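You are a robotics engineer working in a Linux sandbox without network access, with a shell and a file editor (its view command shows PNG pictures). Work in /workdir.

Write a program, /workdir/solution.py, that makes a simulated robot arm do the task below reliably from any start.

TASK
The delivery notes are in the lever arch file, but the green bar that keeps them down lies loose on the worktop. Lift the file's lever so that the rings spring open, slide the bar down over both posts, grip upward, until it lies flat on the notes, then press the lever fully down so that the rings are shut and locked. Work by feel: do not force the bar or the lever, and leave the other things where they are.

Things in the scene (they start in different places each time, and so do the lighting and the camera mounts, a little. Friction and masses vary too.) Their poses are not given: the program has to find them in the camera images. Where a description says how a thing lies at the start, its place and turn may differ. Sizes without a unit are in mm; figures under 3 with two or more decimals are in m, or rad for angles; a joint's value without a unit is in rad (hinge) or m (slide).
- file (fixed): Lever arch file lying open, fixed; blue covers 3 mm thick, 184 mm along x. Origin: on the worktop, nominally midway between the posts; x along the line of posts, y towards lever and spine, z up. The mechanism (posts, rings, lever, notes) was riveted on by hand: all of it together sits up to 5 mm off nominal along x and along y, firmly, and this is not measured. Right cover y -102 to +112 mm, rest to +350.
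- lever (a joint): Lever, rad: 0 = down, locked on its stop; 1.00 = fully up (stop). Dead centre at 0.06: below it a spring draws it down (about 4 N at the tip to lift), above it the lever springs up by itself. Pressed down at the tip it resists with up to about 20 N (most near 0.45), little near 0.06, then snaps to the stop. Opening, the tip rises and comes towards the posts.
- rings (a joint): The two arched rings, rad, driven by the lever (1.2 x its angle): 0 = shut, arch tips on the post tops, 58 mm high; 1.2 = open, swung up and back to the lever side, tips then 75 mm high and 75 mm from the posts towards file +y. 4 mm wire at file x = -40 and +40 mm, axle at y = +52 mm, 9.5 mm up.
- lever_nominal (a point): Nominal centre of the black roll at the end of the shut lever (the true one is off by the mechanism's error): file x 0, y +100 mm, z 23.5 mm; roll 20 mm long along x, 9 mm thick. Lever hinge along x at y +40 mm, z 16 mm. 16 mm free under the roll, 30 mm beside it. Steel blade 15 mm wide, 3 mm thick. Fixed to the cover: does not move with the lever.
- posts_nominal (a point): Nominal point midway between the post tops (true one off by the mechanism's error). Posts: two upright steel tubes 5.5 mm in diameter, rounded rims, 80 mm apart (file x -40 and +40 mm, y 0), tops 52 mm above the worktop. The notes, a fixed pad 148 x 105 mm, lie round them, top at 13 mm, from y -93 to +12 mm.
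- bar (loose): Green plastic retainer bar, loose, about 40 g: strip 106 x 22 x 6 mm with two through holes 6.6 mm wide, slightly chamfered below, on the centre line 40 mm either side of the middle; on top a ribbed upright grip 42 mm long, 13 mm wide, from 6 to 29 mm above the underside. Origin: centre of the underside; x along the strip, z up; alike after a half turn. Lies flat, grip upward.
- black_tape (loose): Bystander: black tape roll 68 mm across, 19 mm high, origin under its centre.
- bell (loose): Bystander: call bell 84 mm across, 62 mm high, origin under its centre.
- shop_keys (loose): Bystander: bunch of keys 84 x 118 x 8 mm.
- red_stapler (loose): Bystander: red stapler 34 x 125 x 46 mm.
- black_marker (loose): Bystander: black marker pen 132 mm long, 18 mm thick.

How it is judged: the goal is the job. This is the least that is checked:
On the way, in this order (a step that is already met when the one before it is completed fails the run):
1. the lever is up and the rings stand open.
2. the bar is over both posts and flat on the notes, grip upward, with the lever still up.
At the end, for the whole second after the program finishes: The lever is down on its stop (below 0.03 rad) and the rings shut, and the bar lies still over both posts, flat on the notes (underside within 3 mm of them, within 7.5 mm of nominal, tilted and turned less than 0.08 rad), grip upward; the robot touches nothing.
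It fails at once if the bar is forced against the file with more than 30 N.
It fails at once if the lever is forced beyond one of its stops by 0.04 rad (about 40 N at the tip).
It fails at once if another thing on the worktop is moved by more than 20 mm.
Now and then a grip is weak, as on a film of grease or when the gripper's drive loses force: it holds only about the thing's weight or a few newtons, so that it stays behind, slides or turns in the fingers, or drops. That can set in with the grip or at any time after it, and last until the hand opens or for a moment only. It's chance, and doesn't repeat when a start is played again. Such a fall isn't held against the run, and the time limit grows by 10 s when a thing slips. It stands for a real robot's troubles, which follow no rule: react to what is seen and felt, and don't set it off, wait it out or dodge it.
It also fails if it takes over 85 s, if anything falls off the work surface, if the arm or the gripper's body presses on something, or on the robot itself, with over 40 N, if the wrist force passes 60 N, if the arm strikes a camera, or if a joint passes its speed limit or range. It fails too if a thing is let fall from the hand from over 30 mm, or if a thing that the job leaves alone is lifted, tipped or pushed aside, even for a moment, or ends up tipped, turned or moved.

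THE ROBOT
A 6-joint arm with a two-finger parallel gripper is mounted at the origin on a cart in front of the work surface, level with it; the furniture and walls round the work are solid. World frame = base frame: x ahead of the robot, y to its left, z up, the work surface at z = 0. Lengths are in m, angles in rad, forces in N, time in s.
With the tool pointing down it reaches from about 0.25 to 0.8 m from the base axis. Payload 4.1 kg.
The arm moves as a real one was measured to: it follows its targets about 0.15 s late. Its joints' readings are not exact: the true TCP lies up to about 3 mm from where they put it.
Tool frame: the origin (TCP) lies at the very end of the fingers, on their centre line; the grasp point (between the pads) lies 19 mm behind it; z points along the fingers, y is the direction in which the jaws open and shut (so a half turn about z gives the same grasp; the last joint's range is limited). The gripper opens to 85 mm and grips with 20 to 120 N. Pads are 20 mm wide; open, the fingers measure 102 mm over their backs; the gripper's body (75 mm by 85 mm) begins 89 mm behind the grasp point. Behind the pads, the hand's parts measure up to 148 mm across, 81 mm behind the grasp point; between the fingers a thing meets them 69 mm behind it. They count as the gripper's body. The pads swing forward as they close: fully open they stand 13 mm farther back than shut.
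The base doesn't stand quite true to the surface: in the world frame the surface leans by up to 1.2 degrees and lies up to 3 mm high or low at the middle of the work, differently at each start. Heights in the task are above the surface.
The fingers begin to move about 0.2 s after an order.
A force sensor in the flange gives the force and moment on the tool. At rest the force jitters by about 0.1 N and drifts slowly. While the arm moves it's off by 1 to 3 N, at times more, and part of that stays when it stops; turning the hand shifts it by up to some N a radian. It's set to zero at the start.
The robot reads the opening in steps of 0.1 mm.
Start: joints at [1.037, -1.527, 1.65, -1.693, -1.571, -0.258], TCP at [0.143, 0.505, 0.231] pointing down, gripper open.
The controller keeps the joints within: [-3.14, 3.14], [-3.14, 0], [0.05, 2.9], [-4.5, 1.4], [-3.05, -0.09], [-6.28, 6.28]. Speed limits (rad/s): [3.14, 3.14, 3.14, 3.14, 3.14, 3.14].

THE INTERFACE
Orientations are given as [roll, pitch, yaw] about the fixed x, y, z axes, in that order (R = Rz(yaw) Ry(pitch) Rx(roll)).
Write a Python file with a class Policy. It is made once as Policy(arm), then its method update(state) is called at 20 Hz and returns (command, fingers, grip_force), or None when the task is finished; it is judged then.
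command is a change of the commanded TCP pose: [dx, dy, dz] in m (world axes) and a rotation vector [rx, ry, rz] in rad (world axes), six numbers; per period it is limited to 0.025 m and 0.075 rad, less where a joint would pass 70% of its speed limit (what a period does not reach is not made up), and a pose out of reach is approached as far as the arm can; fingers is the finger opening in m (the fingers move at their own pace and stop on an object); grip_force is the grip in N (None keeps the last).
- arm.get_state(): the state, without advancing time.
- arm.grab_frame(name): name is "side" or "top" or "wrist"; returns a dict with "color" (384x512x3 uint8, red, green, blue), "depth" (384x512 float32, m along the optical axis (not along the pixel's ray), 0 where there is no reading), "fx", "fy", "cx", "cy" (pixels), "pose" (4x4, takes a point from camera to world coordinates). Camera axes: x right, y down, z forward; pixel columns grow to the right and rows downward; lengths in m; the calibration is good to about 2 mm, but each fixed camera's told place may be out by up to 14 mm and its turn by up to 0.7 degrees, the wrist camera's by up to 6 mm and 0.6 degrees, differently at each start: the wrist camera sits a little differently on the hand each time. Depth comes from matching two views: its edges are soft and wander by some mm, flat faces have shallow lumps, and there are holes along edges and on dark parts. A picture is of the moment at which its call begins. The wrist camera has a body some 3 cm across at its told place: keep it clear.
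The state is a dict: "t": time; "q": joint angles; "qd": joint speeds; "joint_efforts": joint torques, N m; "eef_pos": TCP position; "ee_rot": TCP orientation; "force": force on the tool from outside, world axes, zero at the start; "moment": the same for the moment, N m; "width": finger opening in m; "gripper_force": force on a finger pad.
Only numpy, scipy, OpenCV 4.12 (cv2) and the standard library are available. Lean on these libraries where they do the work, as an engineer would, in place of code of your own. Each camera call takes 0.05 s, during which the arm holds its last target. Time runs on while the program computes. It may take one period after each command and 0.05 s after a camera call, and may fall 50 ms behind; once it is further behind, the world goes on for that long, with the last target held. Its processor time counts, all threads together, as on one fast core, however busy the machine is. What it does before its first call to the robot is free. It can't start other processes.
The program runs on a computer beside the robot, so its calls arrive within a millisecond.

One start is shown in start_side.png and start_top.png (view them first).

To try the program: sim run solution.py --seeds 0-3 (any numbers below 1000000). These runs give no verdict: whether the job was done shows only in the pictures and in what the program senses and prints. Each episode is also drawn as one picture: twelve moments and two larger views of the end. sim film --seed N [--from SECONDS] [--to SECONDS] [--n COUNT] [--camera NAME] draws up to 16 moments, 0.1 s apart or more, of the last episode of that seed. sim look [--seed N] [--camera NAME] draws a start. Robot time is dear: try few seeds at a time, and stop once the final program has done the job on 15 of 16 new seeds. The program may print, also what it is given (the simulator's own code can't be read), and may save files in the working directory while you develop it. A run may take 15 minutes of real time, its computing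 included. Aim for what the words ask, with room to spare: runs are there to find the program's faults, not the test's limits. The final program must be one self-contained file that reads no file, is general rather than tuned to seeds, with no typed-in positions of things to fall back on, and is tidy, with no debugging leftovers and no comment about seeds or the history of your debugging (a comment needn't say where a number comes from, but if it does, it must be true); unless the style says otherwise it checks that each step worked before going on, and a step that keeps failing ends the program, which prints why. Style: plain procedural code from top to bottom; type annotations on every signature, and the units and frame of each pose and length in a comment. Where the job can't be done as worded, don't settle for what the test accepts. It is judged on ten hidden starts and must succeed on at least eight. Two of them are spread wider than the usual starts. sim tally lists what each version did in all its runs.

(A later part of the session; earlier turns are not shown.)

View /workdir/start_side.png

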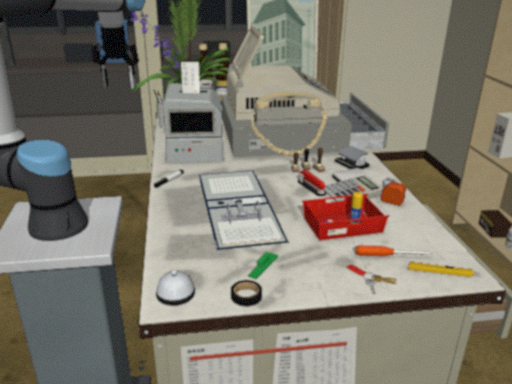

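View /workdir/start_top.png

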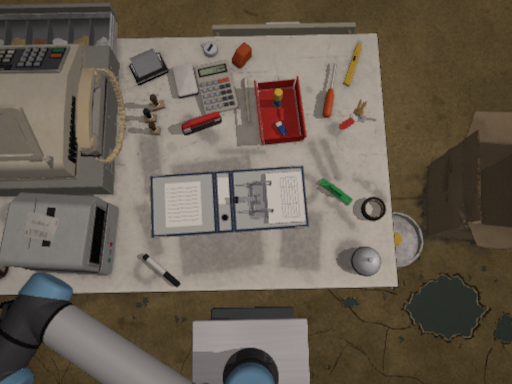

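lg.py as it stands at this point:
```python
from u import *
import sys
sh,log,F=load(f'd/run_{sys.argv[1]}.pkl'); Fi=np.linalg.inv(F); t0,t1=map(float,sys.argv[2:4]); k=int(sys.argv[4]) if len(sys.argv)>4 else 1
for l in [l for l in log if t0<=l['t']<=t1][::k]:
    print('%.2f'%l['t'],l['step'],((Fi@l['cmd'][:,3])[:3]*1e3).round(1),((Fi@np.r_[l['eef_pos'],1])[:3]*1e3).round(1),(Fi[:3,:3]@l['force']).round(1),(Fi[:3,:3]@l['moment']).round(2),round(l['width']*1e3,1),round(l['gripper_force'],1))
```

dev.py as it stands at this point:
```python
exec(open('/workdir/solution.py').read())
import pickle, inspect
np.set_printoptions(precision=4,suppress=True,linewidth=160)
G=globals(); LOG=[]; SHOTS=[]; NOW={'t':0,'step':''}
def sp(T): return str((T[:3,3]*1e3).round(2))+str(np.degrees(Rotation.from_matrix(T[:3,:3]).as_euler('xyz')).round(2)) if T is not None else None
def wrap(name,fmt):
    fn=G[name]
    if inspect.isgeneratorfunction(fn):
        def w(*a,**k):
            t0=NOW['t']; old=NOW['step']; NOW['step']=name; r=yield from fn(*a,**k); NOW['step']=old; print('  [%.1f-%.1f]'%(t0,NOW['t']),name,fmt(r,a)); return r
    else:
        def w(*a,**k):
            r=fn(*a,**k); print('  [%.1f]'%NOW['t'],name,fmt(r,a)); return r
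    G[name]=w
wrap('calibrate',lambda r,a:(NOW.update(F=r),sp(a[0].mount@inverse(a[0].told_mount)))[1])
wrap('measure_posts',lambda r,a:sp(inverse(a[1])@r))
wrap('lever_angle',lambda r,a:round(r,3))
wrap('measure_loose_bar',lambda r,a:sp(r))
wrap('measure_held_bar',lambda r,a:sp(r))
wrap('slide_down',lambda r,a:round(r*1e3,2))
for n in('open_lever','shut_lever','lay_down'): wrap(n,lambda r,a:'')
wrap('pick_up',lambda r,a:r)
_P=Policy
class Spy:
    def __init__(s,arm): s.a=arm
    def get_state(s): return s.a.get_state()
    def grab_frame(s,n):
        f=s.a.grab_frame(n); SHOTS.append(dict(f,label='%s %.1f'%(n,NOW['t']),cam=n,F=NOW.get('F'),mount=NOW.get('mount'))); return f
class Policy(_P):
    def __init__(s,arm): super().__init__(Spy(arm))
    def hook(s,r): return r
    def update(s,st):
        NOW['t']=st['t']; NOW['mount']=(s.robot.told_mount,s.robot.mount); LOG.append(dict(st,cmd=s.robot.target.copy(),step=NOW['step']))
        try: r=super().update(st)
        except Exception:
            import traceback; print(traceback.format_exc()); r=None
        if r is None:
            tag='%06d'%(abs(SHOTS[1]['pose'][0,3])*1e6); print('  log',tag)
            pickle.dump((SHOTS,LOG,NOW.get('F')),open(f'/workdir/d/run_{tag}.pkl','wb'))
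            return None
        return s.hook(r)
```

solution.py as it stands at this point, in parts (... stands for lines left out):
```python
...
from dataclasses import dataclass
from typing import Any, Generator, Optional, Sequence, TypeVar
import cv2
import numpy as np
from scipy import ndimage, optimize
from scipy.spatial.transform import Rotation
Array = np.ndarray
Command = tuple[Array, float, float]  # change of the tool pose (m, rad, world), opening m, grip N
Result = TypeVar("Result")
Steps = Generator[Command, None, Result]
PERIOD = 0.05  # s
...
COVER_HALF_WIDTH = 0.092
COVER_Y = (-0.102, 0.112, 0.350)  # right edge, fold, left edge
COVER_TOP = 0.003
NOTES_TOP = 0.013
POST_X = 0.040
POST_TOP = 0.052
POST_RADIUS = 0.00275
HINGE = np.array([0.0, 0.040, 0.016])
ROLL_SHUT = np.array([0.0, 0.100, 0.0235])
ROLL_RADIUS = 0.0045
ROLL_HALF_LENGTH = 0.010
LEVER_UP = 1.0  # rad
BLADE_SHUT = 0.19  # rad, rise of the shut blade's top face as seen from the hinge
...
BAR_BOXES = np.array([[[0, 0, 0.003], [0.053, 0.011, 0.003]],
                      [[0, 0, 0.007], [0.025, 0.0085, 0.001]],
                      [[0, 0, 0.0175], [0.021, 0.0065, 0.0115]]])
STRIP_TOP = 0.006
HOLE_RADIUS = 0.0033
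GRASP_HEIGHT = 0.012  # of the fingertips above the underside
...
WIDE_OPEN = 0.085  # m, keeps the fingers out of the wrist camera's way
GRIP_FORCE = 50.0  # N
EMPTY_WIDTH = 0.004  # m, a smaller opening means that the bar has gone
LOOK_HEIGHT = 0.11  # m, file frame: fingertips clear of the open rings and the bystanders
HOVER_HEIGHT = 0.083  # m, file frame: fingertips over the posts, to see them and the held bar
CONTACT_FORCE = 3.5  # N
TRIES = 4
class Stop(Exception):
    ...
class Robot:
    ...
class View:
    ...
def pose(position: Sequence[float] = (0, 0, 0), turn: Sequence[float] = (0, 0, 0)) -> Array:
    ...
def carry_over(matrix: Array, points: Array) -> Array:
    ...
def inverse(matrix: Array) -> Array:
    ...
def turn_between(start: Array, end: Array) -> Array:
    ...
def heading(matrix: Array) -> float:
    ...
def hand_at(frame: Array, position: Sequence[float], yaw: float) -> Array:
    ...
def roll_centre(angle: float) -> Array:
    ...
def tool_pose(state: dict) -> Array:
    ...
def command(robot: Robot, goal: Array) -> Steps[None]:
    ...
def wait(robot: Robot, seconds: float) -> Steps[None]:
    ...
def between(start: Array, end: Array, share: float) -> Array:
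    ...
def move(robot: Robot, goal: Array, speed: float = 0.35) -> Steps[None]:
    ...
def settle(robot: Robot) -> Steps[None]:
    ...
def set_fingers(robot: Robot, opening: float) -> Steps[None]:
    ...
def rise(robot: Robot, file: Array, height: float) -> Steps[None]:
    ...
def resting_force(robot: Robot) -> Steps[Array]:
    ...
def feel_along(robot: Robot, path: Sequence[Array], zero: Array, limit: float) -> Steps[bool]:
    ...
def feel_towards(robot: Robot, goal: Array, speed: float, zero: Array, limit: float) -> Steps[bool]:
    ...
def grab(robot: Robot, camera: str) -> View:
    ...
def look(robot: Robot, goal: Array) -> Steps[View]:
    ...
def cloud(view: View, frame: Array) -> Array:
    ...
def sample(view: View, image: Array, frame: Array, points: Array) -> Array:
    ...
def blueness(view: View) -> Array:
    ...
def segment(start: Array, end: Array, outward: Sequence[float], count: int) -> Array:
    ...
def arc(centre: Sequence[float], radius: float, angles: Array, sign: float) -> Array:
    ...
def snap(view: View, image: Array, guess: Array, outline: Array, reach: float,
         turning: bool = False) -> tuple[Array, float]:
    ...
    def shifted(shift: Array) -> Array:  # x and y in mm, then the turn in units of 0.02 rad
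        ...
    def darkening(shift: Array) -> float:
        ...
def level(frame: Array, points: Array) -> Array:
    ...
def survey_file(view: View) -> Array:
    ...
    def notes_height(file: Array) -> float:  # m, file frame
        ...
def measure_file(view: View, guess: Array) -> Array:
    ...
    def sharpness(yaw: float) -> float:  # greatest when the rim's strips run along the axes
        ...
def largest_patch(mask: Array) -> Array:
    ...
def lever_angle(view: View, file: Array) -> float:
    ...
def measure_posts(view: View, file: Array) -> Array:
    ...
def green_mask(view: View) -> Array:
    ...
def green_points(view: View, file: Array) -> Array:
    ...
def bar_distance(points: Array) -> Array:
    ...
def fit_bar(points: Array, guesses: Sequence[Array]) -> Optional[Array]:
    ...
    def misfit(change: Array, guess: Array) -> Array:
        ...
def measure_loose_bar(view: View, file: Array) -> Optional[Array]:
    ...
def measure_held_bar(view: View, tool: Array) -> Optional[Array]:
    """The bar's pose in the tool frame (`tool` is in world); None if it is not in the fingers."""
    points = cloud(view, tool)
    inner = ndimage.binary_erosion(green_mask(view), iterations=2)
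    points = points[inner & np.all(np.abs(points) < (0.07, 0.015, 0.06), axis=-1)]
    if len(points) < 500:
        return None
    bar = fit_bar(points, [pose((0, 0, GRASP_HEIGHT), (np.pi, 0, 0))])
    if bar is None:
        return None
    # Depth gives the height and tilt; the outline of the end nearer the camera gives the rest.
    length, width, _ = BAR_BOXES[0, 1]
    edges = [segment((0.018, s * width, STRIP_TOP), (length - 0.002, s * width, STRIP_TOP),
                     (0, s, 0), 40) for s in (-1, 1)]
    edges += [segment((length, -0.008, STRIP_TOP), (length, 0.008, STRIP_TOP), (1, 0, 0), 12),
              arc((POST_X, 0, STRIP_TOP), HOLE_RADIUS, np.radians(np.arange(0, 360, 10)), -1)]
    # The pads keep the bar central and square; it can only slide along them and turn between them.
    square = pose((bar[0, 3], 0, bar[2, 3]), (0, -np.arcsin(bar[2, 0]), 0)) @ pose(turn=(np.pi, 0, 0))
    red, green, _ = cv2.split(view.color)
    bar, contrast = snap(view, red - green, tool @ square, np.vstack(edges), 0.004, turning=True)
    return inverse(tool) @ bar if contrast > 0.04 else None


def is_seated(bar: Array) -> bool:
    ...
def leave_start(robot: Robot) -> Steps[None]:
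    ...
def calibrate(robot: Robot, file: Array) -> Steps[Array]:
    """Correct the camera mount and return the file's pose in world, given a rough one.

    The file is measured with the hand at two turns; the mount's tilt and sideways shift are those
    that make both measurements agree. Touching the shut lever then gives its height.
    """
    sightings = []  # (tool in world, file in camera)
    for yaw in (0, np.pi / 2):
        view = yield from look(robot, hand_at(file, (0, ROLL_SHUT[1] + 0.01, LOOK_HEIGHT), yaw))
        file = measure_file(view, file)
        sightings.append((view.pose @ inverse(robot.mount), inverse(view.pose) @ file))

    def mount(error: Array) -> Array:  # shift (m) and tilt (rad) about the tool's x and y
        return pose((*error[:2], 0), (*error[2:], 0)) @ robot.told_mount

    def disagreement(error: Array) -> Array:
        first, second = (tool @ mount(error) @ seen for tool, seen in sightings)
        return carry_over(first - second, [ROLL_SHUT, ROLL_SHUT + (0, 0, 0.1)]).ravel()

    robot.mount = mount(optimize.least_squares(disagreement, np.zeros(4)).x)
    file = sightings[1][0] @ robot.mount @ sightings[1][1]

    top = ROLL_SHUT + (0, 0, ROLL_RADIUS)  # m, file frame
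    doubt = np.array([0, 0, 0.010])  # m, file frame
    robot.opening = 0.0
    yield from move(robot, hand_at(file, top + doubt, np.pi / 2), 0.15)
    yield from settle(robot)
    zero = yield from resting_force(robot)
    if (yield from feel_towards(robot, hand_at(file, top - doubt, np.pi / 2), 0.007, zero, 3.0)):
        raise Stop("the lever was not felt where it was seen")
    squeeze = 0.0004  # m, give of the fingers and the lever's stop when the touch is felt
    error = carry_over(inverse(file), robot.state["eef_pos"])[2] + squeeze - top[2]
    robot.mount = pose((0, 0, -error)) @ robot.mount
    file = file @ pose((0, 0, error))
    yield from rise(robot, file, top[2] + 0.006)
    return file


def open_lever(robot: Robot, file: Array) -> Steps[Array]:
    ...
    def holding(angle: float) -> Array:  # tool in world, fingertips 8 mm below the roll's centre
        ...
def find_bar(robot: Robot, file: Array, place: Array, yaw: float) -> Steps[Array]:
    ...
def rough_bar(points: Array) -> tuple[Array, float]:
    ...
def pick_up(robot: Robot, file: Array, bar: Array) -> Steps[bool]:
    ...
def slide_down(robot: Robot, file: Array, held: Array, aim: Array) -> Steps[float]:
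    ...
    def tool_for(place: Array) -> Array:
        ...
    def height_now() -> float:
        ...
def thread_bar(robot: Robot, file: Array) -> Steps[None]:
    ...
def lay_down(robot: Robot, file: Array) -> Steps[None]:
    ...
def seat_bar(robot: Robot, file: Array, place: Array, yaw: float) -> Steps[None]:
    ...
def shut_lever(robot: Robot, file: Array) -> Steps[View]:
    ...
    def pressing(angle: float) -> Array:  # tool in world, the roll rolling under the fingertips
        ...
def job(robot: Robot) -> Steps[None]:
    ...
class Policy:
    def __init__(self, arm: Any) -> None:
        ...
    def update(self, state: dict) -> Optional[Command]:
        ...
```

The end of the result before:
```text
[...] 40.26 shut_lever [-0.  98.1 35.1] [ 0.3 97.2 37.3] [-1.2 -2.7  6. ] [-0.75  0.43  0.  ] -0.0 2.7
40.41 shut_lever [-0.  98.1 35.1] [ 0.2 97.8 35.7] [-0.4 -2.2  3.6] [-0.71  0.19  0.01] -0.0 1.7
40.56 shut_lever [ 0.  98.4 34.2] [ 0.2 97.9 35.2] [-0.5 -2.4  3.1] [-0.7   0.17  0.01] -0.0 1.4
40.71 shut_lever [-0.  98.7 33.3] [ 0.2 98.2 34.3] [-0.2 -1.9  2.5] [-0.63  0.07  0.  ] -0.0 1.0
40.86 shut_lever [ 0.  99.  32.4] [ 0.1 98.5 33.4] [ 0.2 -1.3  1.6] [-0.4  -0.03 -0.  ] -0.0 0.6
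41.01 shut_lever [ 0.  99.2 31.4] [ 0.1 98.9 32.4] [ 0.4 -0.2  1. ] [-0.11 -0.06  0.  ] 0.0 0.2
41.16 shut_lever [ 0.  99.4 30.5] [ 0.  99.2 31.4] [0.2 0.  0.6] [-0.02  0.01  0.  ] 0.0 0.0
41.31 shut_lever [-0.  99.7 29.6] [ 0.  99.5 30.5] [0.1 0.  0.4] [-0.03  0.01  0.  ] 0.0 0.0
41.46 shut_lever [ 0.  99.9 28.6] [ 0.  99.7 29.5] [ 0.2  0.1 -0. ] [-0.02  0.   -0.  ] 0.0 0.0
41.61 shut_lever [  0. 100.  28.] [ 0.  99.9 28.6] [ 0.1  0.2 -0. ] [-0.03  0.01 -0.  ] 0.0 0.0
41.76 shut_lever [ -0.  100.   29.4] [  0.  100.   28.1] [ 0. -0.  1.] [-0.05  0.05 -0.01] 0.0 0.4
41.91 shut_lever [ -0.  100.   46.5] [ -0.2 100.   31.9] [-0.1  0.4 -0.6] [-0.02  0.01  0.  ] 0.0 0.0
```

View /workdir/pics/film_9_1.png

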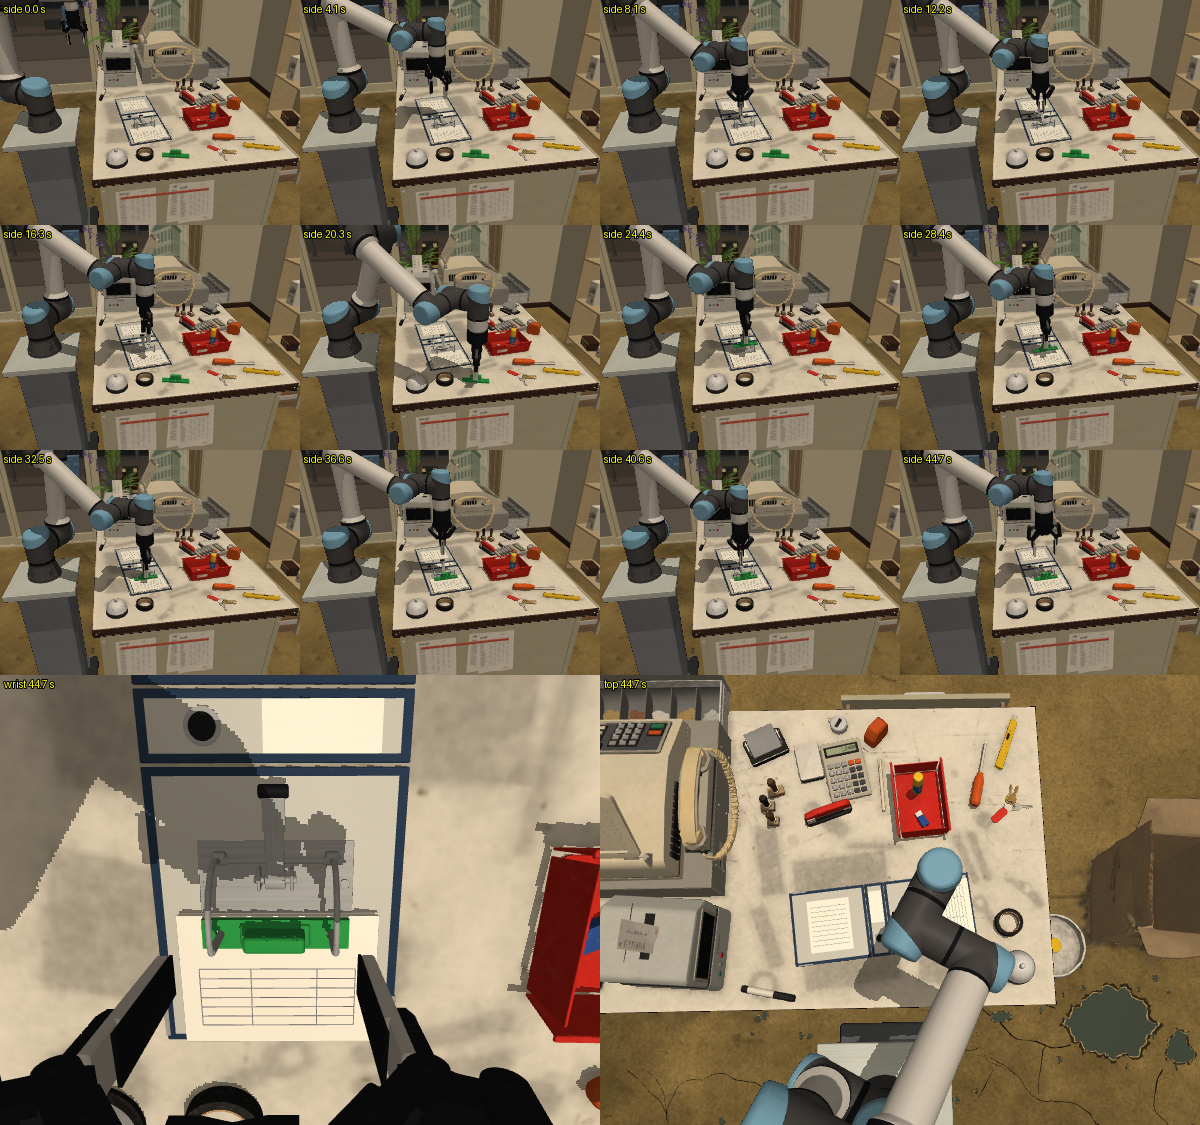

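```bash
cd /workdir; python3 - <<'E'
s=open('dev.py').read()
s=s.replace("        try: r=super()","""        weak=s.robot.opening==0 and len(LOG)>4 and abs(LOG[-3]['width']-st['width'])<.0003 and st['width']>.004 and st['gripper_force']<40
        if weak and not NOW.get('weak'): print('  [%.1f] WEAK'%st['t'],NOW['step'],round(st['gripper_force'],1))
        NOW['weak']=weak
        try: r=super()""")
open('dev.py','w').write(s)
E
sim run dev.py --seeds 3-8
```

```text
seed 3: ran (44.52 s, 0.22 s of it while the program computed)
  peaks (forces smoothed over 0.04 s; joint_speed as a share of its limit): {'wrist_N': 11.36, 'joint_speed': 0.47}
  printed:
      [5.5] WEAK calibrate 0.0
      [0.9-8.7] calibrate [-0.12 -0.74  0.15][-0.24  0.17 -0.  ]
      [10.3] WEAK open_lever 0.0
      [16.4] lever_angle 0.993
      [16.4] measure_posts [-0.58  0.07 -0.  ][-0.    0.    0.03]
      [8.7-16.4] open_lever 
      [18.7] measure_loose_bar [ 160.43 -227.95   -0.32][-0.    0.03 79.73]
      [21.3] WEAK pick_up 0.0
      [18.7-22.2] pick_up True
      [24.1] measure_held_bar [ 1.29  0.21 11.79][180.    -0.01   0.09]
      [24.1-32.9] slide_down 13.21
      [34.4] measure_loose_bar [-0.28 -0.36 12.94][-0.    0.12 -0.11]
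      [34.5] WEAK shut_lever 0.0
      [43.1] lever_angle -0.01
      [34.4-43.1] shut_lever 
      [43.1] measure_loose_bar [-0.52 -0.42 13.21][0.   0.17 0.04]
    done: the bar is on the notes and the rings are locked
      log 216225
seed 4: ran (42.84 s, 0.09 s of it while the program computed)
  peaks (forces smoothed over 0.04 s; joint_speed as a share of its limit): {'wrist_N': 11.22, 'joint_speed': 0.41}
  printed:
      [5.6] WEAK calibrate 0.0
      [0.9-7.9] calibrate [-0.97 -0.93 -6.11][-0.16  0.33 -0.  ]
      [9.6] WEAK open_lever 0.0
      [15.6] lever_angle 0.998
      [15.6] measure_posts [-1.33 -0.33  0.  ][ 0.    0.   -0.12]
      [7.9-15.6] open_lever 
      [17.3] measure_loose_bar [  95.88 -192.37   -1.16][ -0.    -0.05 -27.16]
      [19.9] WEAK pick_up 0.0
      [17.3-20.8] pick_up True
      [22.2] measure_held_bar [ 0.61  0.24 12.2 ][-180.     -0.02   -0.52]
      [22.2-31.3] slide_down 12.51
      [32.8] measure_loose_bar [-0.64  0.17 12.61][-0.   -0.05  0.32]
      [32.9] WEAK shut_lever 0.0
      [41.5] lever_angle -0.007
      [32.8-41.5] shut_lever 
      [41.5] measure_loose_bar [-0.33  0.25 12.73][ 0.    0.06 -0.2 ]
    done: the bar is on the notes and the rings are locked
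      log 255297
seed 5: ran (43.28 s, 0.23 s of it while the program computed)
  peaks (forces smoothed over 0.04 s; joint_speed as a share of its limit): {'wrist_N': 11.37, 'joint_speed': 0.41}
  printed:
      [5.7] WEAK calibrate 0.0
      [0.9-8.2] calibrate [-4.25 -2.33 -4.41][0.06 0.01 0.  ]
      [9.9] WEAK open_lever 0.0
      [15.9] lever_angle 0.995
      [15.9] measure_posts [-0.12 -0.02 -0.  ][-0.    0.   -0.05]
      [8.2-15.9] open_lever 
      [17.8] measure_loose_bar [  -9.13 -232.25   -0.97][ -0.     0.05 -56.91]
      [20.4] WEAK pick_up 0.0
      [17.8-21.3] pick_up True
      [22.8] measure_held_bar [ 0.66  0.32 12.12][180.    -0.04   0.08]
      [22.8-31.8] slide_down 12.84
      [33.3] measure_loose_bar [-1.14 -0.04 12.79][ 0.   -0.08  0.01]
      [33.4] WEAK shut_lever 0.0
      [41.9] lever_angle -0.007
      [33.3-41.9] shut_lever 
      [41.9] measure_loose_bar [-1.11 -0.2  13.01][ 0.   -0.15  0.3 ]
    done: the bar is on the notes and the rings are locked
      log 217042
seed 6: ran (43.77 s, 0.17 s of it while the program computed)
  peaks (forces smoothed over 0.04 s; joint_speed as a share of its limit): {'wrist_N': 11.15, 'joint_speed': 0.42}
  printed:
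      [5.2] WEAK calibrate 0.0
      [0.9-8.9] calibrate [ 0.19 -2.68  3.24][-0.18  0.19 -0.  ]
      [10.5] WEAK open_lever 0.0
      [16.6] lever_angle 0.996
      [16.6] measure_posts [-0.96 -0.06  0.  ][ 0.    0.   -0.06]
      [8.9-16.6] open_lever 
      [18.3] measure_loose_bar [ -13.81 -216.91   -0.87][  0.     0.04 -51.75]
      [20.9] WEAK pick_up 0.0
      [18.3-21.8] pick_up True
      [23.3] measure_held_bar [ 1.02  0.03 12.36][180.     0.01  -0.12]
      [23.3-32.3] slide_down 12.72
      [33.8] measure_loose_bar [-0.72 -0.16 12.88][-0.    0.07  0.08]
      [33.9] WEAK shut_lever 0.0
      [42.4] lever_angle -0.009
      [33.8-42.4] shut_lever 
      [42.4] measure_loose_bar [-0.47 -0.29 12.95][ 0.    0.1  -0.05]
    done: the bar is on the notes and the rings are locked
      log 240391
seed 7: ran (44.24 s, 0.09 s of it while the program computed)
  peaks (forces smoothed over 0.04 s; joint_speed as a share of its limit): {'wrist_N': 11.12, 'joint_speed': 0.44}
  printed:
      [5.4] WEAK calibrate 0.0
      [0.9-8.5] calibrate [ 0.61  0.83 -0.21][0.12 0.37 0.  ]
      [10.2] WEAK open_lever 0.0
      [16.2] lever_angle 0.996
      [16.2] measure_posts [-1.46 -0.16 -0.  ][ 0.    0.   -0.08]
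      [8.5-16.2] open_lever 
      [18.5] measure_loose_bar [ 159.45 -127.62   -0.25][ 0.   -0.03 74.47]
      [21.1] WEAK pick_up 0.0
      [18.5-22.0] pick_up True
      [23.8] measure_held_bar [ 1.21  0.12 12.14][180.    -0.06   0.13]
      [23.8-32.7] slide_down 12.9
      [34.2] measure_loose_bar [-1.02 -0.66 12.95][0.   0.1  1.56]
      [34.3] WEAK shut_lever 0.0
      [42.9] lever_angle -0.004
      [34.2-42.9] shut_lever 
      [42.9] measure_loose_bar [-0.24  0.14 13.1 ][0.   0.3  0.52]
    done: the bar is on the notes and the rings are locked
      log 222532
seed 8: ran (43.53 s, 0.13 s of it while the program computed)
  peaks (forces smoothed over 0.04 s; joint_speed as a share of its limit): {'wrist_N': 11.33, 'joint_speed': 0.6}
  printed:
      [5.3] WEAK calibrate 0.0
      [0.9-8.5] calibrate [1.46 0.79 0.08][0.31 0.13 0.  ]
      [10.1] WEAK open_lever 0.0
      [16.2] lever_angle 1.005
      [16.2] measure_posts [ 0.26 -0.2  -0.  ][ 0.    0.   -0.05]
      [8.5-16.2] open_lever 
      [18.0] measure_loose_bar [ -43.52 -218.44   -1.  ][-0.   -0.02 54.31]
      [20.6] WEAK pick_up 0.0
      [18.0-21.5] pick_up True
      [23.0] measure_held_bar [ 0.64 -0.09 12.37][180.    -0.02   0.32]
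      [23.0-32.0] slide_down 12.61
      [33.5] measure_loose_bar [-0.62 -0.29 12.77][-0.    0.13  0.34]
      [33.6] WEAK shut_lever 0.0
      [42.1] lever_angle -0.008
      [33.5-42.1] shut_lever 
      [42.1] measure_loose_bar [-1.11 -0.29 12.92][ 0.    0.2  -0.13]
    done: the bar is on the notes and the rings are locked
      log 224741
seed 3 drawn, picture: /workdir/pics/film_15_3.png
seed 4 drawn, picture: /workdir/pics/film_15_4.png
seed 5 drawn, picture: /workdir/pics/film_15_5.png
seed 6 drawn, picture: /workdir/pics/film_15_6.png
seed 7 drawn, picture: /workdir/pics/film_15_7.png
seed 8 drawn, picture: /workdir/pics/film_15_8.png
6 run
```

```bash
cd /workdir; python3 - <<'E'
s=open('dev.py').read()
s=s.replace("and st['gripper_force']<40","and 0.3<st['gripper_force']<40").replace("wrap('pick_up'","wrap('thread_bar',lambda r,a:'')\nwrap('pick_up'")
open('dev.py','w').write(s)
s=open('solution.py').read()
def rep(a,b):
    global s
    assert s.count(a)==1,a
    s=s.replace(a,b)
rep("doubt = np.array([0, 0, 0.010])","doubt = np.array([0, 0, 0.012])")
rep("""    bar = fit_bar(points, [pose((0, 0, GRASP_HEIGHT), (np.pi, 0, 0))])
""","""    slides = (0, 0.007, 0.014)  # m, out of the fingers
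    bar = fit_bar(points, [pose((0, 0, GRASP_HEIGHT + slide), (np.pi, 0, 0)) for slide in slides])
""")
open('solution.py','w').write(s)
E
cat > inj.py <<'E'
_D=Policy
class Policy(_D):
    def hook(s,r):
        t=NOW['t']; T=s.__dict__.setdefault('T',{}); k=NOW['step']
        if T.get('last')!=k: T['last']=k; T['t0']=t; T[k]=T.get(k,0)+1
        for step,n,a,b,w in FAULTS:
            if k==step and T[k]==n and a<=t-T['t0']<b: return r[0],w,r[2]
        return r
if MISAIM:
    _mp=measure_posts
    measure_posts=lambda *a:_mp(*a)@pose(MISAIM)
E
mk(){ echo "exec(open('/workdir/dev.py').read());FAULTS=$2;MISAIM=$3;exec(open('/workdir/inj.py').read())" > $1.py; }
mk fa "[('thread_bar',1,0.6,0.85,.018),('thread_bar',2,0.7,0.95,.018)]" None
mk fb "[('thread_bar',1,1.0,1.25,.018),('open_lever',1,2.5,2.9,.026)]" None
mk fc "[]" "(0.0014,0.0012,0)"
sim run fa.py --seeds 10; sim run fb.py --seeds 11-12; sim run fc.py --seeds 13
```

```text
seed 10: ran (51.75 s, 0.25 s of it while the program computed)
  peaks (forces smoothed over 0.04 s; joint_speed as a share of its limit): {'wrist_N': 11.1, 'joint_speed': 0.42}
  printed:
      [0.9-8.2] calibrate [ 3.28  3.   -3.91][-0.28  0.01 -0.  ]
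      [15.9] lever_angle 0.994
      [15.9] measure_posts [-0.85 -0.15  0.  ][-0.    0.   -0.04]
      [8.2-15.9] open_lever 
      [17.6] measure_loose_bar [  85.78 -166.72   -0.67][-0.    0.16 30.88]
      [17.6-21.1] pick_up True
    the bar has slipped out of the fingers
      [21.1-22.4] thread_bar 
      [23.7] measure_loose_bar [  7.41 -44.31  12.79][-0.    0.07  4.58]
    the bar is not on the posts yet
      [23.7-30.5] pick_up True
      [31.2] measure_held_bar [ 0.8  -0.13 12.65][180.    -0.     0.31]
      [31.2-40.2] slide_down 12.58
      [30.5-40.2] thread_bar 
      [41.7] measure_loose_bar [-1.05 -0.29 12.8 ][-0.    0.01 -0.14]
      [50.3] lever_angle -0.008
      [41.7-50.3] shut_lever 
      [50.3] measure_loose_bar [ 0.39 -0.27 12.97][0.   0.15 0.02]
    done: the bar is on the notes and the rings are locked
      log 248448
seed 10 drawn, picture: /workdir/pics/film_16_10.png
1 run
seed 11: ran (53.87 s, 0.17 s of it while the program computed)
  peaks (forces smoothed over 0.04 s; joint_speed as a share of its limit): {'wrist_N': 31.72, 'joint_speed': 0.42}
  printed:
      [0.9-8.4] calibrate [ 4.54 -2.96 -2.87][0.51 0.12 0.  ]
      [16.1] lever_angle 1.003
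      [16.1] measure_posts [-0.73 -0.25  0.  ][ 0.    0.   -0.04]
      [8.4-16.1] open_lever 
      [18.6] measure_loose_bar [ -27.5  -189.5    -0.86][ -0.    -0.03 -89.12]
      [18.6-22.1] pick_up True
    the bar has slipped out of the fingers
      [22.1-24.2] thread_bar 
      [25.5] measure_loose_bar [ -2.93 -42.85  12.73][ -0.     0.11 -21.66]
    the bar is not on the posts yet
      [25.5-32.5] pick_up True
      [33.3] measure_held_bar [ 0.74  0.2  12.55][-180.      0.04    0.02]
      [33.3-42.3] slide_down 12.6
      [32.5-42.3] thread_bar 
      [43.8] measure_loose_bar [-0.99 -0.06 12.83][-0.    0.07  0.14]
      [52.5] lever_angle -0.011
      [43.8-52.5] shut_lever 
      [52.5] measure_loose_bar [-0.29 -0.03 12.86][ 0.   -0.3   0.01]
    done: the bar is on the notes and the rings are locked
      log 202669
seed 12: ran (34.21 s, 0.11 s of it while the program computed)
  peaks (forces smoothed over 0.04 s; joint_speed as a share of its limit): {'wrist_N': 32.86, 'joint_speed': 0.52}
  printed:
      [0.9-9.1] calibrate [-1.94 -0.23  2.65][-0.26  0.09 -0.  ]
      [16.8] lever_angle 1.001
      [16.8] measure_posts [-0.31 -0.04  0.  ][0.   0.   0.04]
      [9.1-16.8] open_lever 
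      [18.5] measure_loose_bar [  80.32 -220.37   -0.96][-0.    0.11 45.39]
      [21.8] WEAK pick_up 4.5
      [18.5-22.0] pick_up True
      [23.6] measure_held_bar None
    the bar has turned in the fingers
      [23.6-31.3] lay_down 
      [22.0-31.3] thread_bar 
      [32.9] measure_loose_bar [  3.22 -16.87  37.13][104.44  -0.21   0.96]
    the bar is not on the posts yet
    stopped: the bar has fallen over
      log 198917
seed 11 drawn, picture: /workdir/pics/film_18_11.png
seed 12 drawn, picture: /workdir/pics/film_18_12.png
2 run
seed 13: ran (56.73 s, 0.08 s of it while the program computed)
  peaks (forces smoothed over 0.04 s; joint_speed as a share of its limit): {'wrist_N': 11.18, 'joint_speed': 0.53}
  printed:
      [0.9-9.1] calibrate [-0.06 -4.58  0.9 ][ 0.3  -0.31 -0.  ]
      [16.8] lever_angle 0.991
      [16.8] measure_posts [0.35 0.11 0.  ][-0.    0.   -0.04]
      [9.1-16.8] open_lever 
      [18.7] measure_loose_bar [  39.17 -202.46   -0.96][-0.   -0.08 56.01]
      [18.7-22.2] pick_up True
      [23.6] measure_held_bar [ 1.39 -0.26 12.09][180.    -0.22   0.  ]
      [23.6-25.8] slide_down 51.61
    the bar stopped 39 mm above the notes
      [26.4] measure_held_bar [ 1.42 -0.27 12.06][180.    -0.1    0.06]
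      [26.4-28.3] slide_down 51.62
    the bar stopped 39 mm above the notes
      [29.0] measure_held_bar [ 1.36 -0.32 12.13][180.    -0.27   0.16]
      [29.0-30.9] slide_down 51.65
    the bar stopped 39 mm above the notes
      [31.5] measure_held_bar [ 1.4  -0.31 12.08][180.    -0.2    0.12]
      [31.5-33.4] slide_down 51.59
    the bar stopped 39 mm above the notes
      [34.1] measure_held_bar [ 1.42 -0.26 12.06][180.    -0.13   0.  ]
      [34.1-35.9] slide_down 51.81
    the bar stopped 39 mm above the notes
      [36.6] measure_held_bar [ 1.43 -0.24 12.03][-180.     -0.08   -0.05]
      [36.6-45.2] slide_down 12.91
      [22.2-45.2] thread_bar 
      [46.7] measure_loose_bar [-1.73 -0.85 12.84][-0.    0.03  0.09]
      [55.4] lever_angle -0.008
      [46.7-55.4] shut_lever 
      [55.4] measure_loose_bar [-1.55 -1.39 12.93][ 0.    0.2  -0.28]
    done: the bar is on the notes and the rings are locked
      log 255922
seed 13 drawn, picture: /workdir/pics/film_19_13.png
1 run
```

```bash
cd /workdir; python3 lg.py 198917 10.8 13.8 2; echo;  python3 lg.py 198917 21 32 3; sim film --seed 12 --from 21.4 --to 33 --n 16 --camera wrist
```

```text
10.81 open_lever [  0.  100.   15.5] [  0.  100.   15.5] [-0.4 -0.4  0.7] [0.03 0.04 0.01] 34.1 0.0
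10.91 open_lever [  0.  100.   15.5] [  0.  100.   15.5] [-0.  -0.3  0.5] [0.03 0.05 0.02] 28.0 0.0
11.01 open_lever [  0.  100.   15.5] [  0.1 100.   15.6] [-1.7 -0.2  4.7] [0.05 0.5  0.  ] 15.7 52.6
11.11 open_lever [  0.  100.   15.5] [  0.1 100.   15.7] [-1.7 -0.1  3.6] [0.06 0.44 0.  ] 15.7 52.5
11.21 open_lever [-0.  99.8 16.8] [  0.  100.   15.7] [-1.  -0.2  2.3] [0.09 0.3  0.02] 15.7 52.4
11.31 open_lever [ 0.  99.6 18.2] [-0.1 99.9 16.4] [ 0.6  0.4 -4.3] [ 0.23 -0.36  0.05] 15.7 51.8
11.41 open_lever [ 0.  99.4 19.5] [-0.1 99.8 17.4] [ 0.9  0.5 -4.1] [ 0.3  -0.41  0.04] 15.7 51.8
11.51 open_lever [ 0.  99.1 20.8] [-0.1 99.5 18.7] [ 0.8  0.3 -3.3] [ 0.35 -0.3   0.03] 15.7 51.9
11.61 open_lever [ 0.  98.7 22.6] [-0.1 99.3 20.1] [ 0.3  1.  -2.4] [ 0.37 -0.21  0.  ] 15.7 52.0
11.71 open_lever [ 0.  97.9 25.3] [-0.1 99.  21.8] [ 0.2  1.3 -1.7] [ 0.46 -0.14  0.  ] 15.7 52.1
11.81 open_lever [ 0.  97.1 27.9] [-0.  98.3 24.2] [-0.1  0.1  0.1] [0.   0.   0.01] 21.6 0.0
11.91 open_lever [ 0.  96.1 30.5] [ 0.  97.4 26.8] [-0.3  0.6 -0.4] [-0.   -0.   -0.01] 25.9 0.0
12.01 open_lever [ 0.  95.  33.1] [ 0.  96.5 29.4] [ 0.1 -0.3 -0.3] [0.01 0.01 0.  ] 25.9 0.0
12.11 open_lever [ 0.  93.8 35.5] [ 0.  95.5 31.9] [-0.5 -0.  -0.4] [ 0.01 -0.02  0.01] 25.9 0.0
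12.21 open_lever [ 0.  92.5 38. ] [ 0.  94.3 34.4] [-0.7 -0.3 -0.5] [0.02 0.01 0.02] 20.0 0.0
12.31 open_lever [ 0.  91.1 40.3] [ 0.  93.1 36.9] [-0.1  0.2 -0.4] [ 0.02  0.02 -0.  ] 5.1 0.0
12.41 open_lever [ 0.  89.6 42.6] [ 0.  91.7 39.3] [-0.9  0.1 -0.5] [ 0.01 -0.    0.  ] 0.0 0.0
12.51 open_lever [ 0.  87.9 44.9] [ 0.  90.2 41.6] [-0.2  0.3 -0.1] [ 0.01  0.01 -0.  ] 0.0 0.0
12.61 open_lever [ 0.  86.2 47. ] [ 0.  88.6 43.9] [-0.5  0.4 -0. ] [-0.   -0.01 -0.  ] 0.0 0.0
12.71 open_lever [ 0.  84.4 49.1] [ 0.  86.9 46. ] [-0.7  0.5 -0.4] [ 0.01 -0.   -0.01] 0.0 0.0
12.81 open_lever [-0.  82.4 51.1] [ 0.  85.1 48.2] [-0.6  0.5 -0. ] [-0.01  0.   -0.  ] 0.0 0.0
12.91 open_lever [ 0.  80.4 53. ] [ 0.  83.3 50.2] [-0.3  0.7  0.1] [ 0.    0.   -0.01] 0.0 0.0
13.01 open_lever [ 0.  78.3 54.8] [ 0.  81.3 52.1] [-0.3  0.3 -0.1] [-0.    0.01 -0.01] 0.0 0.0
13.11 open_lever [ 0.  76.1 56.5] [-0.2 79.7 53.8] [ 1.5  8.1 -7.3] [ 2.28 -0.5   0.01] 0.0 3.8
13.21 open_lever [ 0.  73.9 58.1] [-0.6 78.6 55. ] [  4.2  17.1 -15.9] [ 5.1  -1.31  0.03] 0.0 8.5
13.31 open_lever [-1.5 83.4 52.4] [-0.9 77.6 56.2] [  6.9  25.8 -23.9] [ 7.71 -2.12  0.02] 0.0 13.0
13.41 open_lever [-1.5 83.4 52.4] [-0.9 80.2 54.6] [ 4.2  6.2 -2.5] [ 1.67 -1.29  0.03] 0.0 2.8
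13.51 open_lever [-1.5 83.4 52.4] [-1.3 82.1 53.1] [-0.1 -0.4  0.2] [0.04 0.03 0.01] 0.0 0.0
13.61 open_lever [-1.5 83.4 52.4] [-1.5 83.1 52.6] [ 0.  -0.2  0.3] [0.03 0.03 0.02] 13.4 0.0
13.71 open_lever [-1.5 83.4 52.4] [-1.5 83.3 52.5] [-0.6 -0.8  0.6] [0.03 0.02 0.02] 28.4 0.0

21.01 pick_up [  80.2 -220.3   11. ] [  80.1 -220.3   12.3] [-0.4  1.1  0.5] [-0.    0.02  0.01] 28.0 0.0
21.16 pick_up [  80.2 -220.3   11. ] [  80.1 -220.3   11.2] [-0.6  0.9  0.3] [-0.    0.02  0.  ] 28.0 0.0
21.31 pick_up [  80.2 -220.3   11. ] [  80.2 -220.4   11.1] [-0.5  1.   0.5] [0.01 0.02 0.02] 22.0 0.0
21.46 pick_up [  80.2 -220.3   11. ] [  80.4 -220.5   11.3] [-0.9  0.9  3.8] [0.02 0.09 0.02] 8.3 52.2
21.61 pick_up [  80.2 -220.3   24.2] [  80.  -220.3   12.7] [-0.6  0.2 -1.2] [-0.01  0.01  0.02] 8.3 51.8
21.76 pick_up [  80.2 -220.3   51.9] [  80.  -220.2   27.3] [-1.1  0.3 -1.7] [-0.03 -0.    0.01] 11.7 4.5
21.91 pick_up [  80.2 -220.3   76.7] [  80.3 -220.4   53. ] [ 0.   1.2 -0.4] [-0.04 -0.   -0.01] 11.7 4.5
22.06 thread_bar [  79.8 -219.2   83. ] [  80.5 -220.5   74.9] [0.  1.2 0.2] [-0.04 -0.01  0.01] 11.7 4.5
22.21 thread_bar [  74.2 -204.    83. ] [  79.  -217.    81.8] [-0.5 -0.1 -0.1] [-0.11 -0.01 -0.  ] 11.7 4.1
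22.36 thread_bar [  63.6 -175.1   83. ] [  73.1 -200.9   82.8] [ 0.1 -0.7  0.5] [-0.12 -0.01  0.01] 11.7 4.1
22.51 thread_bar [  49.9 -137.5   83. ] [  62.8 -172.1   83. ] [-0.1  0.4 -0.8] [-0.09  0.01 -0.  ] 11.7 4.1
22.66 thread_bar [ 34.9 -96.5  83. ] [  49.5 -134.9   83.1] [ 0.2  1.  -0.8] [-0.04  0.01  0.01] 11.7 4.1
22.81 thread_bar [ 20.6 -57.2  83. ] [ 34.9 -94.6  83.1] [ 0.3  0.5 -0.3] [-0.01  0.03  0.01] 11.7 4.1
22.96 thread_bar [  8.7 -24.7  83. ] [ 20.8 -56.3  83.1] [ 0.5  2.3 -0.3] [0.03 0.06 0.01] 11.7 4.1
23.11 thread_bar [ 1.3 -4.4 83. ] [  9.3 -25.2  83.1] [-0.2  2.7  0.2] [0.06 0.08 0.01] 11.7 4.1
23.26 thread_bar [-0.3 -0.  83. ] [ 2.2 -6.3 83. ] [0.3 2.5 0.5] [ 0.1   0.1  -0.01] 17.2 0.0
23.41 thread_bar [-0.3 -0.  83. ] [ 0.1 -1.  83. ] [0.2 1.5 0.1] [-0.    0.05  0.01] 17.9 0.0
23.56 thread_bar [-0.3 -0.  83. ] [-0.2 -0.2 83. ] [0.7 1.3 0.2] [-0.03  0.06  0.  ] 4.6 0.0
23.76 lay_down [-0.3 -0.  93.6] [-0.4 -0.  84.4] [ 0.6  1.5 -1. ] [-0.07  0.06  0.01] 0.0 0.0
23.91 lay_down [ -0.3  -0.  108.5] [-0.4 -0.  95.3] [0.6 2.  0.3] [-0.06  0.04  0.01] 0.0 0.0
24.06 lay_down [ -0.3 -10.  110. ] [ -0.1  -0.7 106.8] [0.2 2.9 0.1] [0.04 0.03 0.02] 0.0 0.0
24.21 lay_down [ -0.3 -40.1 110. ] [ -0.1 -14.5 109.6] [-0.1  2.5  0.3] [0.03 0.04 0.03] 0.0 0.0
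24.36 lay_down [ -0.3 -50.  108. ] [ -0.  -38.9 109.9] [0.8 0.9 0.7] [-0.26  0.05  0.  ] 0.0 0.0
24.51 lay_down [ -0.3 -50.   87.6] [  0.1 -48.5 104.5] [0.8 1.8 1.4] [-0.12  0.05  0.02] 0.0 0.0
24.66 lay_down [ -0.3 -50.   73. ] [ -0.1 -49.9  86.6] [0.6 1.9 0.3] [-0.06  0.03  0.  ] 0.0 0.0
24.81 lay_down [ -0.3 -50.   73. ] [ -0.4 -50.   75.3] [-0.3  1.9  0.4] [-0.03  0.02  0.01] 0.0 0.0
24.96 lay_down [ -0.3 -50.   73. ] [ -0.3 -50.   73.3] [0.4 2.  0.2] [-0.05  0.05  0.01] 0.0 0.0
25.11 lay_down [ -0.3 -50.   73. ] [ -0.3 -50.   73. ] [0.5 1.6 0.1] [-0.05  0.03  0.01] 0.0 0.0
25.26 lay_down [ -0.3 -50.   72.2] [ -0.3 -50.1  72.9] [0.2 1.7 0.6] [-0.04  0.03  0.01] 0.0 0.0
25.41 lay_down [ -0.3 -50.   71. ] [ -0.3 -50.   72.1] [0.5 1.6 0.1] [-0.05  0.03  0.01] 0.0 0.0
25.56 lay_down [ -0.3 -50.   69.8] [ -0.3 -50.   71. ] [0.  1.8 0.8] [-0.06  0.02  0.03] 0.0 0.0
25.71 lay_down [ -0.3 -50.   68.6] [ -0.3 -50.   69.8] [-0.1  2.1  0.8] [-0.04  0.01  0.03] 0.0 0.0
25.86 lay_down [ -0.3 -50.   67.4] [ -0.3 -50.1  68.6] [-0.   2.1  0.6] [-0.05  0.02  0.03] 0.0 0.0
26.01 lay_down [ -0.3 -50.   66.2] [ -0.3 -50.   67.4] [-0.1  2.   0.7] [-0.05  0.03  0.03] 0.0 0.0
26.16 lay_down [ -0.3 -50.   65.1] [ -0.3 -50.   66.2] [0.6 1.8 1.1] [-0.03  0.04  0.  ] 0.0 0.0
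26.31 lay_down [ -0.3 -50.   63.9] [ -0.3 -50.   65. ] [0.1 1.6 0.9] [-0.02  0.04  0.  ] 0.0 0.0
26.46 lay_down [ -0.3 -50.   62.7] [ -0.3 -50.   63.8] [0.2 1.5 0.5] [-0.02  0.05  0.01] 0.0 0.0
26.61 lay_down [ -0.3 -50.   61.5] [ -0.3 -50.   62.6] [0.3 1.7 1.1] [-0.02  0.03  0.01] 0.0 0.0
26.76 lay_down [ -0.3 -50.   60.3] [ -0.3 -50.1  61.4] [0.1 1.7 0.4] [-0.05  0.03  0.01] 0.0 0.0
26.91 lay_down [ -0.3 -50.   59.1] [ -0.3 -50.1  60.3] [0.1 1.2 1. ] [-0.03  0.02  0.03] 0.0 0.0
27.06 lay_down [ -0.3 -50.   57.9] [ -0.3 -50.   59.1] [0.3 2.  0.8] [-0.05  0.03  0.02] 0.0 0.0
27.21 lay_down [ -0.3 -50.   56.7] [ -0.3 -50.   57.9] [0.4 2.  0.5] [-0.06  0.04  0.01] 0.0 0.0
27.36 lay_down [ -0.3 -50.   55.5] [ -0.3 -50.   56.7] [0.4 2.  0.4] [-0.06  0.04  0.02] 0.0 0.0
27.51 lay_down [ -0.3 -50.   54.3] [ -0.3 -50.   55.5] [0.2 1.8 0.5] [-0.05  0.03  0.02] 0.0 0.0
27.66 lay_down [ -0.3 -50.   53.1] [ -0.3 -50.   54.3] [0.  1.8 0.4] [-0.04  0.03  0.02] 0.0 0.0
27.81 lay_down [ -0.3 -50.   52. ] [ -0.3 -50.   53.1] [-0.2  1.6  0.7] [-0.04  0.03  0.02] 0.0 0.0
27.96 lay_down [ -0.3 -50.   50.8] [ -0.3 -50.1  51.9] [-0.1  1.4  0.8] [-0.04  0.02  0.02] 0.0 0.0
28.11 lay_down [ -0.3 -50.   49.6] [ -0.3 -50.1  50.7] [0.3 1.6 0.5] [-0.03  0.03  0.02] 0.0 0.0
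28.26 lay_down [ -0.3 -50.   48.4] [ -0.3 -50.   49.5] [0.3 1.7 1.1] [-0.04  0.02  0.02] 0.0 0.0
28.41 lay_down [ -0.3 -50.   47.2] [ -0.3 -50.   48.3] [0.5 1.7 0.5] [-0.03  0.04  0.02] 0.0 0.0
28.56 lay_down [ -0.3 -50.   46. ] [ -0.3 -50.   47.1] [0.4 1.8 0.8] [-0.04  0.04  0.01] 0.0 0.0
28.71 lay_down [ -0.3 -50.   44.8] [ -0.3 -50.   45.9] [0.5 1.7 0.6] [-0.03  0.03 -0.  ] 0.0 0.0
28.86 lay_down [ -0.3 -50.   43.6] [ -0.3 -50.   44.8] [0.1 1.7 0.9] [-0.04  0.05  0.01] 0.0 0.0
29.01 lay_down [ -0.3 -50.   42.4] [ -0.3 -50.   43.6] [0.4 1.7 1. ] [-0.04  0.03  0.02] 0.0 0.0
29.16 lay_down [ -0.3 -50.   41.2] [ -0.3 -50.1  42.4] [0.2 1.6 0.7] [-0.04  0.03  0.01] 0.0 0.0
29.31 lay_down [ -0.3 -50.   40. ] [ -0.3 -50.   41.2] [0.1 1.9 0.7] [-0.05  0.03  0.01] 0.0 0.0
29.46 lay_down [ -0.3 -50.   38.9] [ -0.3 -50.   40. ] [-0.3  1.8  0.5] [-0.05  0.02  0.03] 0.0 0.0
29.61 lay_down [ -0.3 -50.   37.7] [ -0.3 -50.1  38.8] [0.3 1.7 0.7] [-0.04  0.03  0.02] 0.0 0.0
29.76 lay_down [ -0.3 -50.   36.5] [ -0.3 -50.   37.6] [0.1 1.7 0.3] [-0.03  0.03  0.01] 0.0 0.0
29.91 lay_down [ -0.3 -50.   35.3] [ -0.3 -50.   36.4] [0.  1.2 0.6] [-0.04  0.03  0.01] 0.0 0.0
30.06 lay_down [ -0.3 -50.   34.1] [ -0.3 -50.1  35.2] [0.4 1.8 0.4] [-0.05  0.04  0.02] 0.0 0.0
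30.21 lay_down [ -0.3 -50.   32.9] [ -0.3 -50.   34. ] [0.1 1.8 0.5] [-0.06  0.04  0.02] 0.0 0.0
30.36 lay_down [ -0.3 -50.   31.7] [ -0.3 -50.1  32.9] [0.1 1.6 0.1] [-0.04  0.03  0.02] 0.0 0.0
30.51 lay_down [ -0.3 -50.   30.5] [ -0.3 -50.   31.7] [0.1 1.8 0.5] [-0.04  0.03  0.02] 0.0 0.0
30.66 lay_down [ -0.3 -50.   29.3] [ -0.3 -50.   30.5] [0.1 1.8 0.4] [-0.05  0.04  0.03] 0.0 0.0
30.81 lay_down [ -0.3 -50.   28.1] [ -0.3 -50.   29.3] [-0.1  2.3  0.3] [-0.05  0.03  0.02] 0.0 0.0
30.96 lay_down [ -0.3 -50.   26.9] [ -0.3 -50.   28.1] [-0.2  1.6  0.7] [-0.05  0.02  0.02] 0.0 0.0
31.11 lay_down [ -0.3 -50.   25.8] [ -0.3 -50.   26.9] [0.2 1.8 0.6] [-0.05  0.03  0.01] 0.0 0.0
31.26 lay_down [ -0.3 -50.   24.6] [ -0.1 -50.1  25.9] [-1.1  2.4  7.7] [0.12 0.55 0.03] -0.0 3.4
31.41  [ -0.  -50.1  27.2] [  0.  -50.1  26.3] [-0.1  1.6  1.1] [-0.04  0.04  0.02] -0.0 0.2
31.56  [ -0.  -50.1  27.2] [ -0.  -50.1  27. ] [-0.3  1.1  0.7] [-0.15  0.07  0.03] 5.9 0.2
31.71  [ -0.  -50.1  27.2] [ -0.  -50.1  27.1] [0.2 1.5 0.1] [-0.05  0.03  0.02] 27.4 0.0
31.86  [ -0.  -50.1  28.5] [ -0.  -50.1  27.2] [0.1 1.5 0.1] [-0.05  0.02  0.03] 28.0 0.0
picture: /workdir/pics/part_0_12.png
```

View /workdir/pics/part_0_12.png

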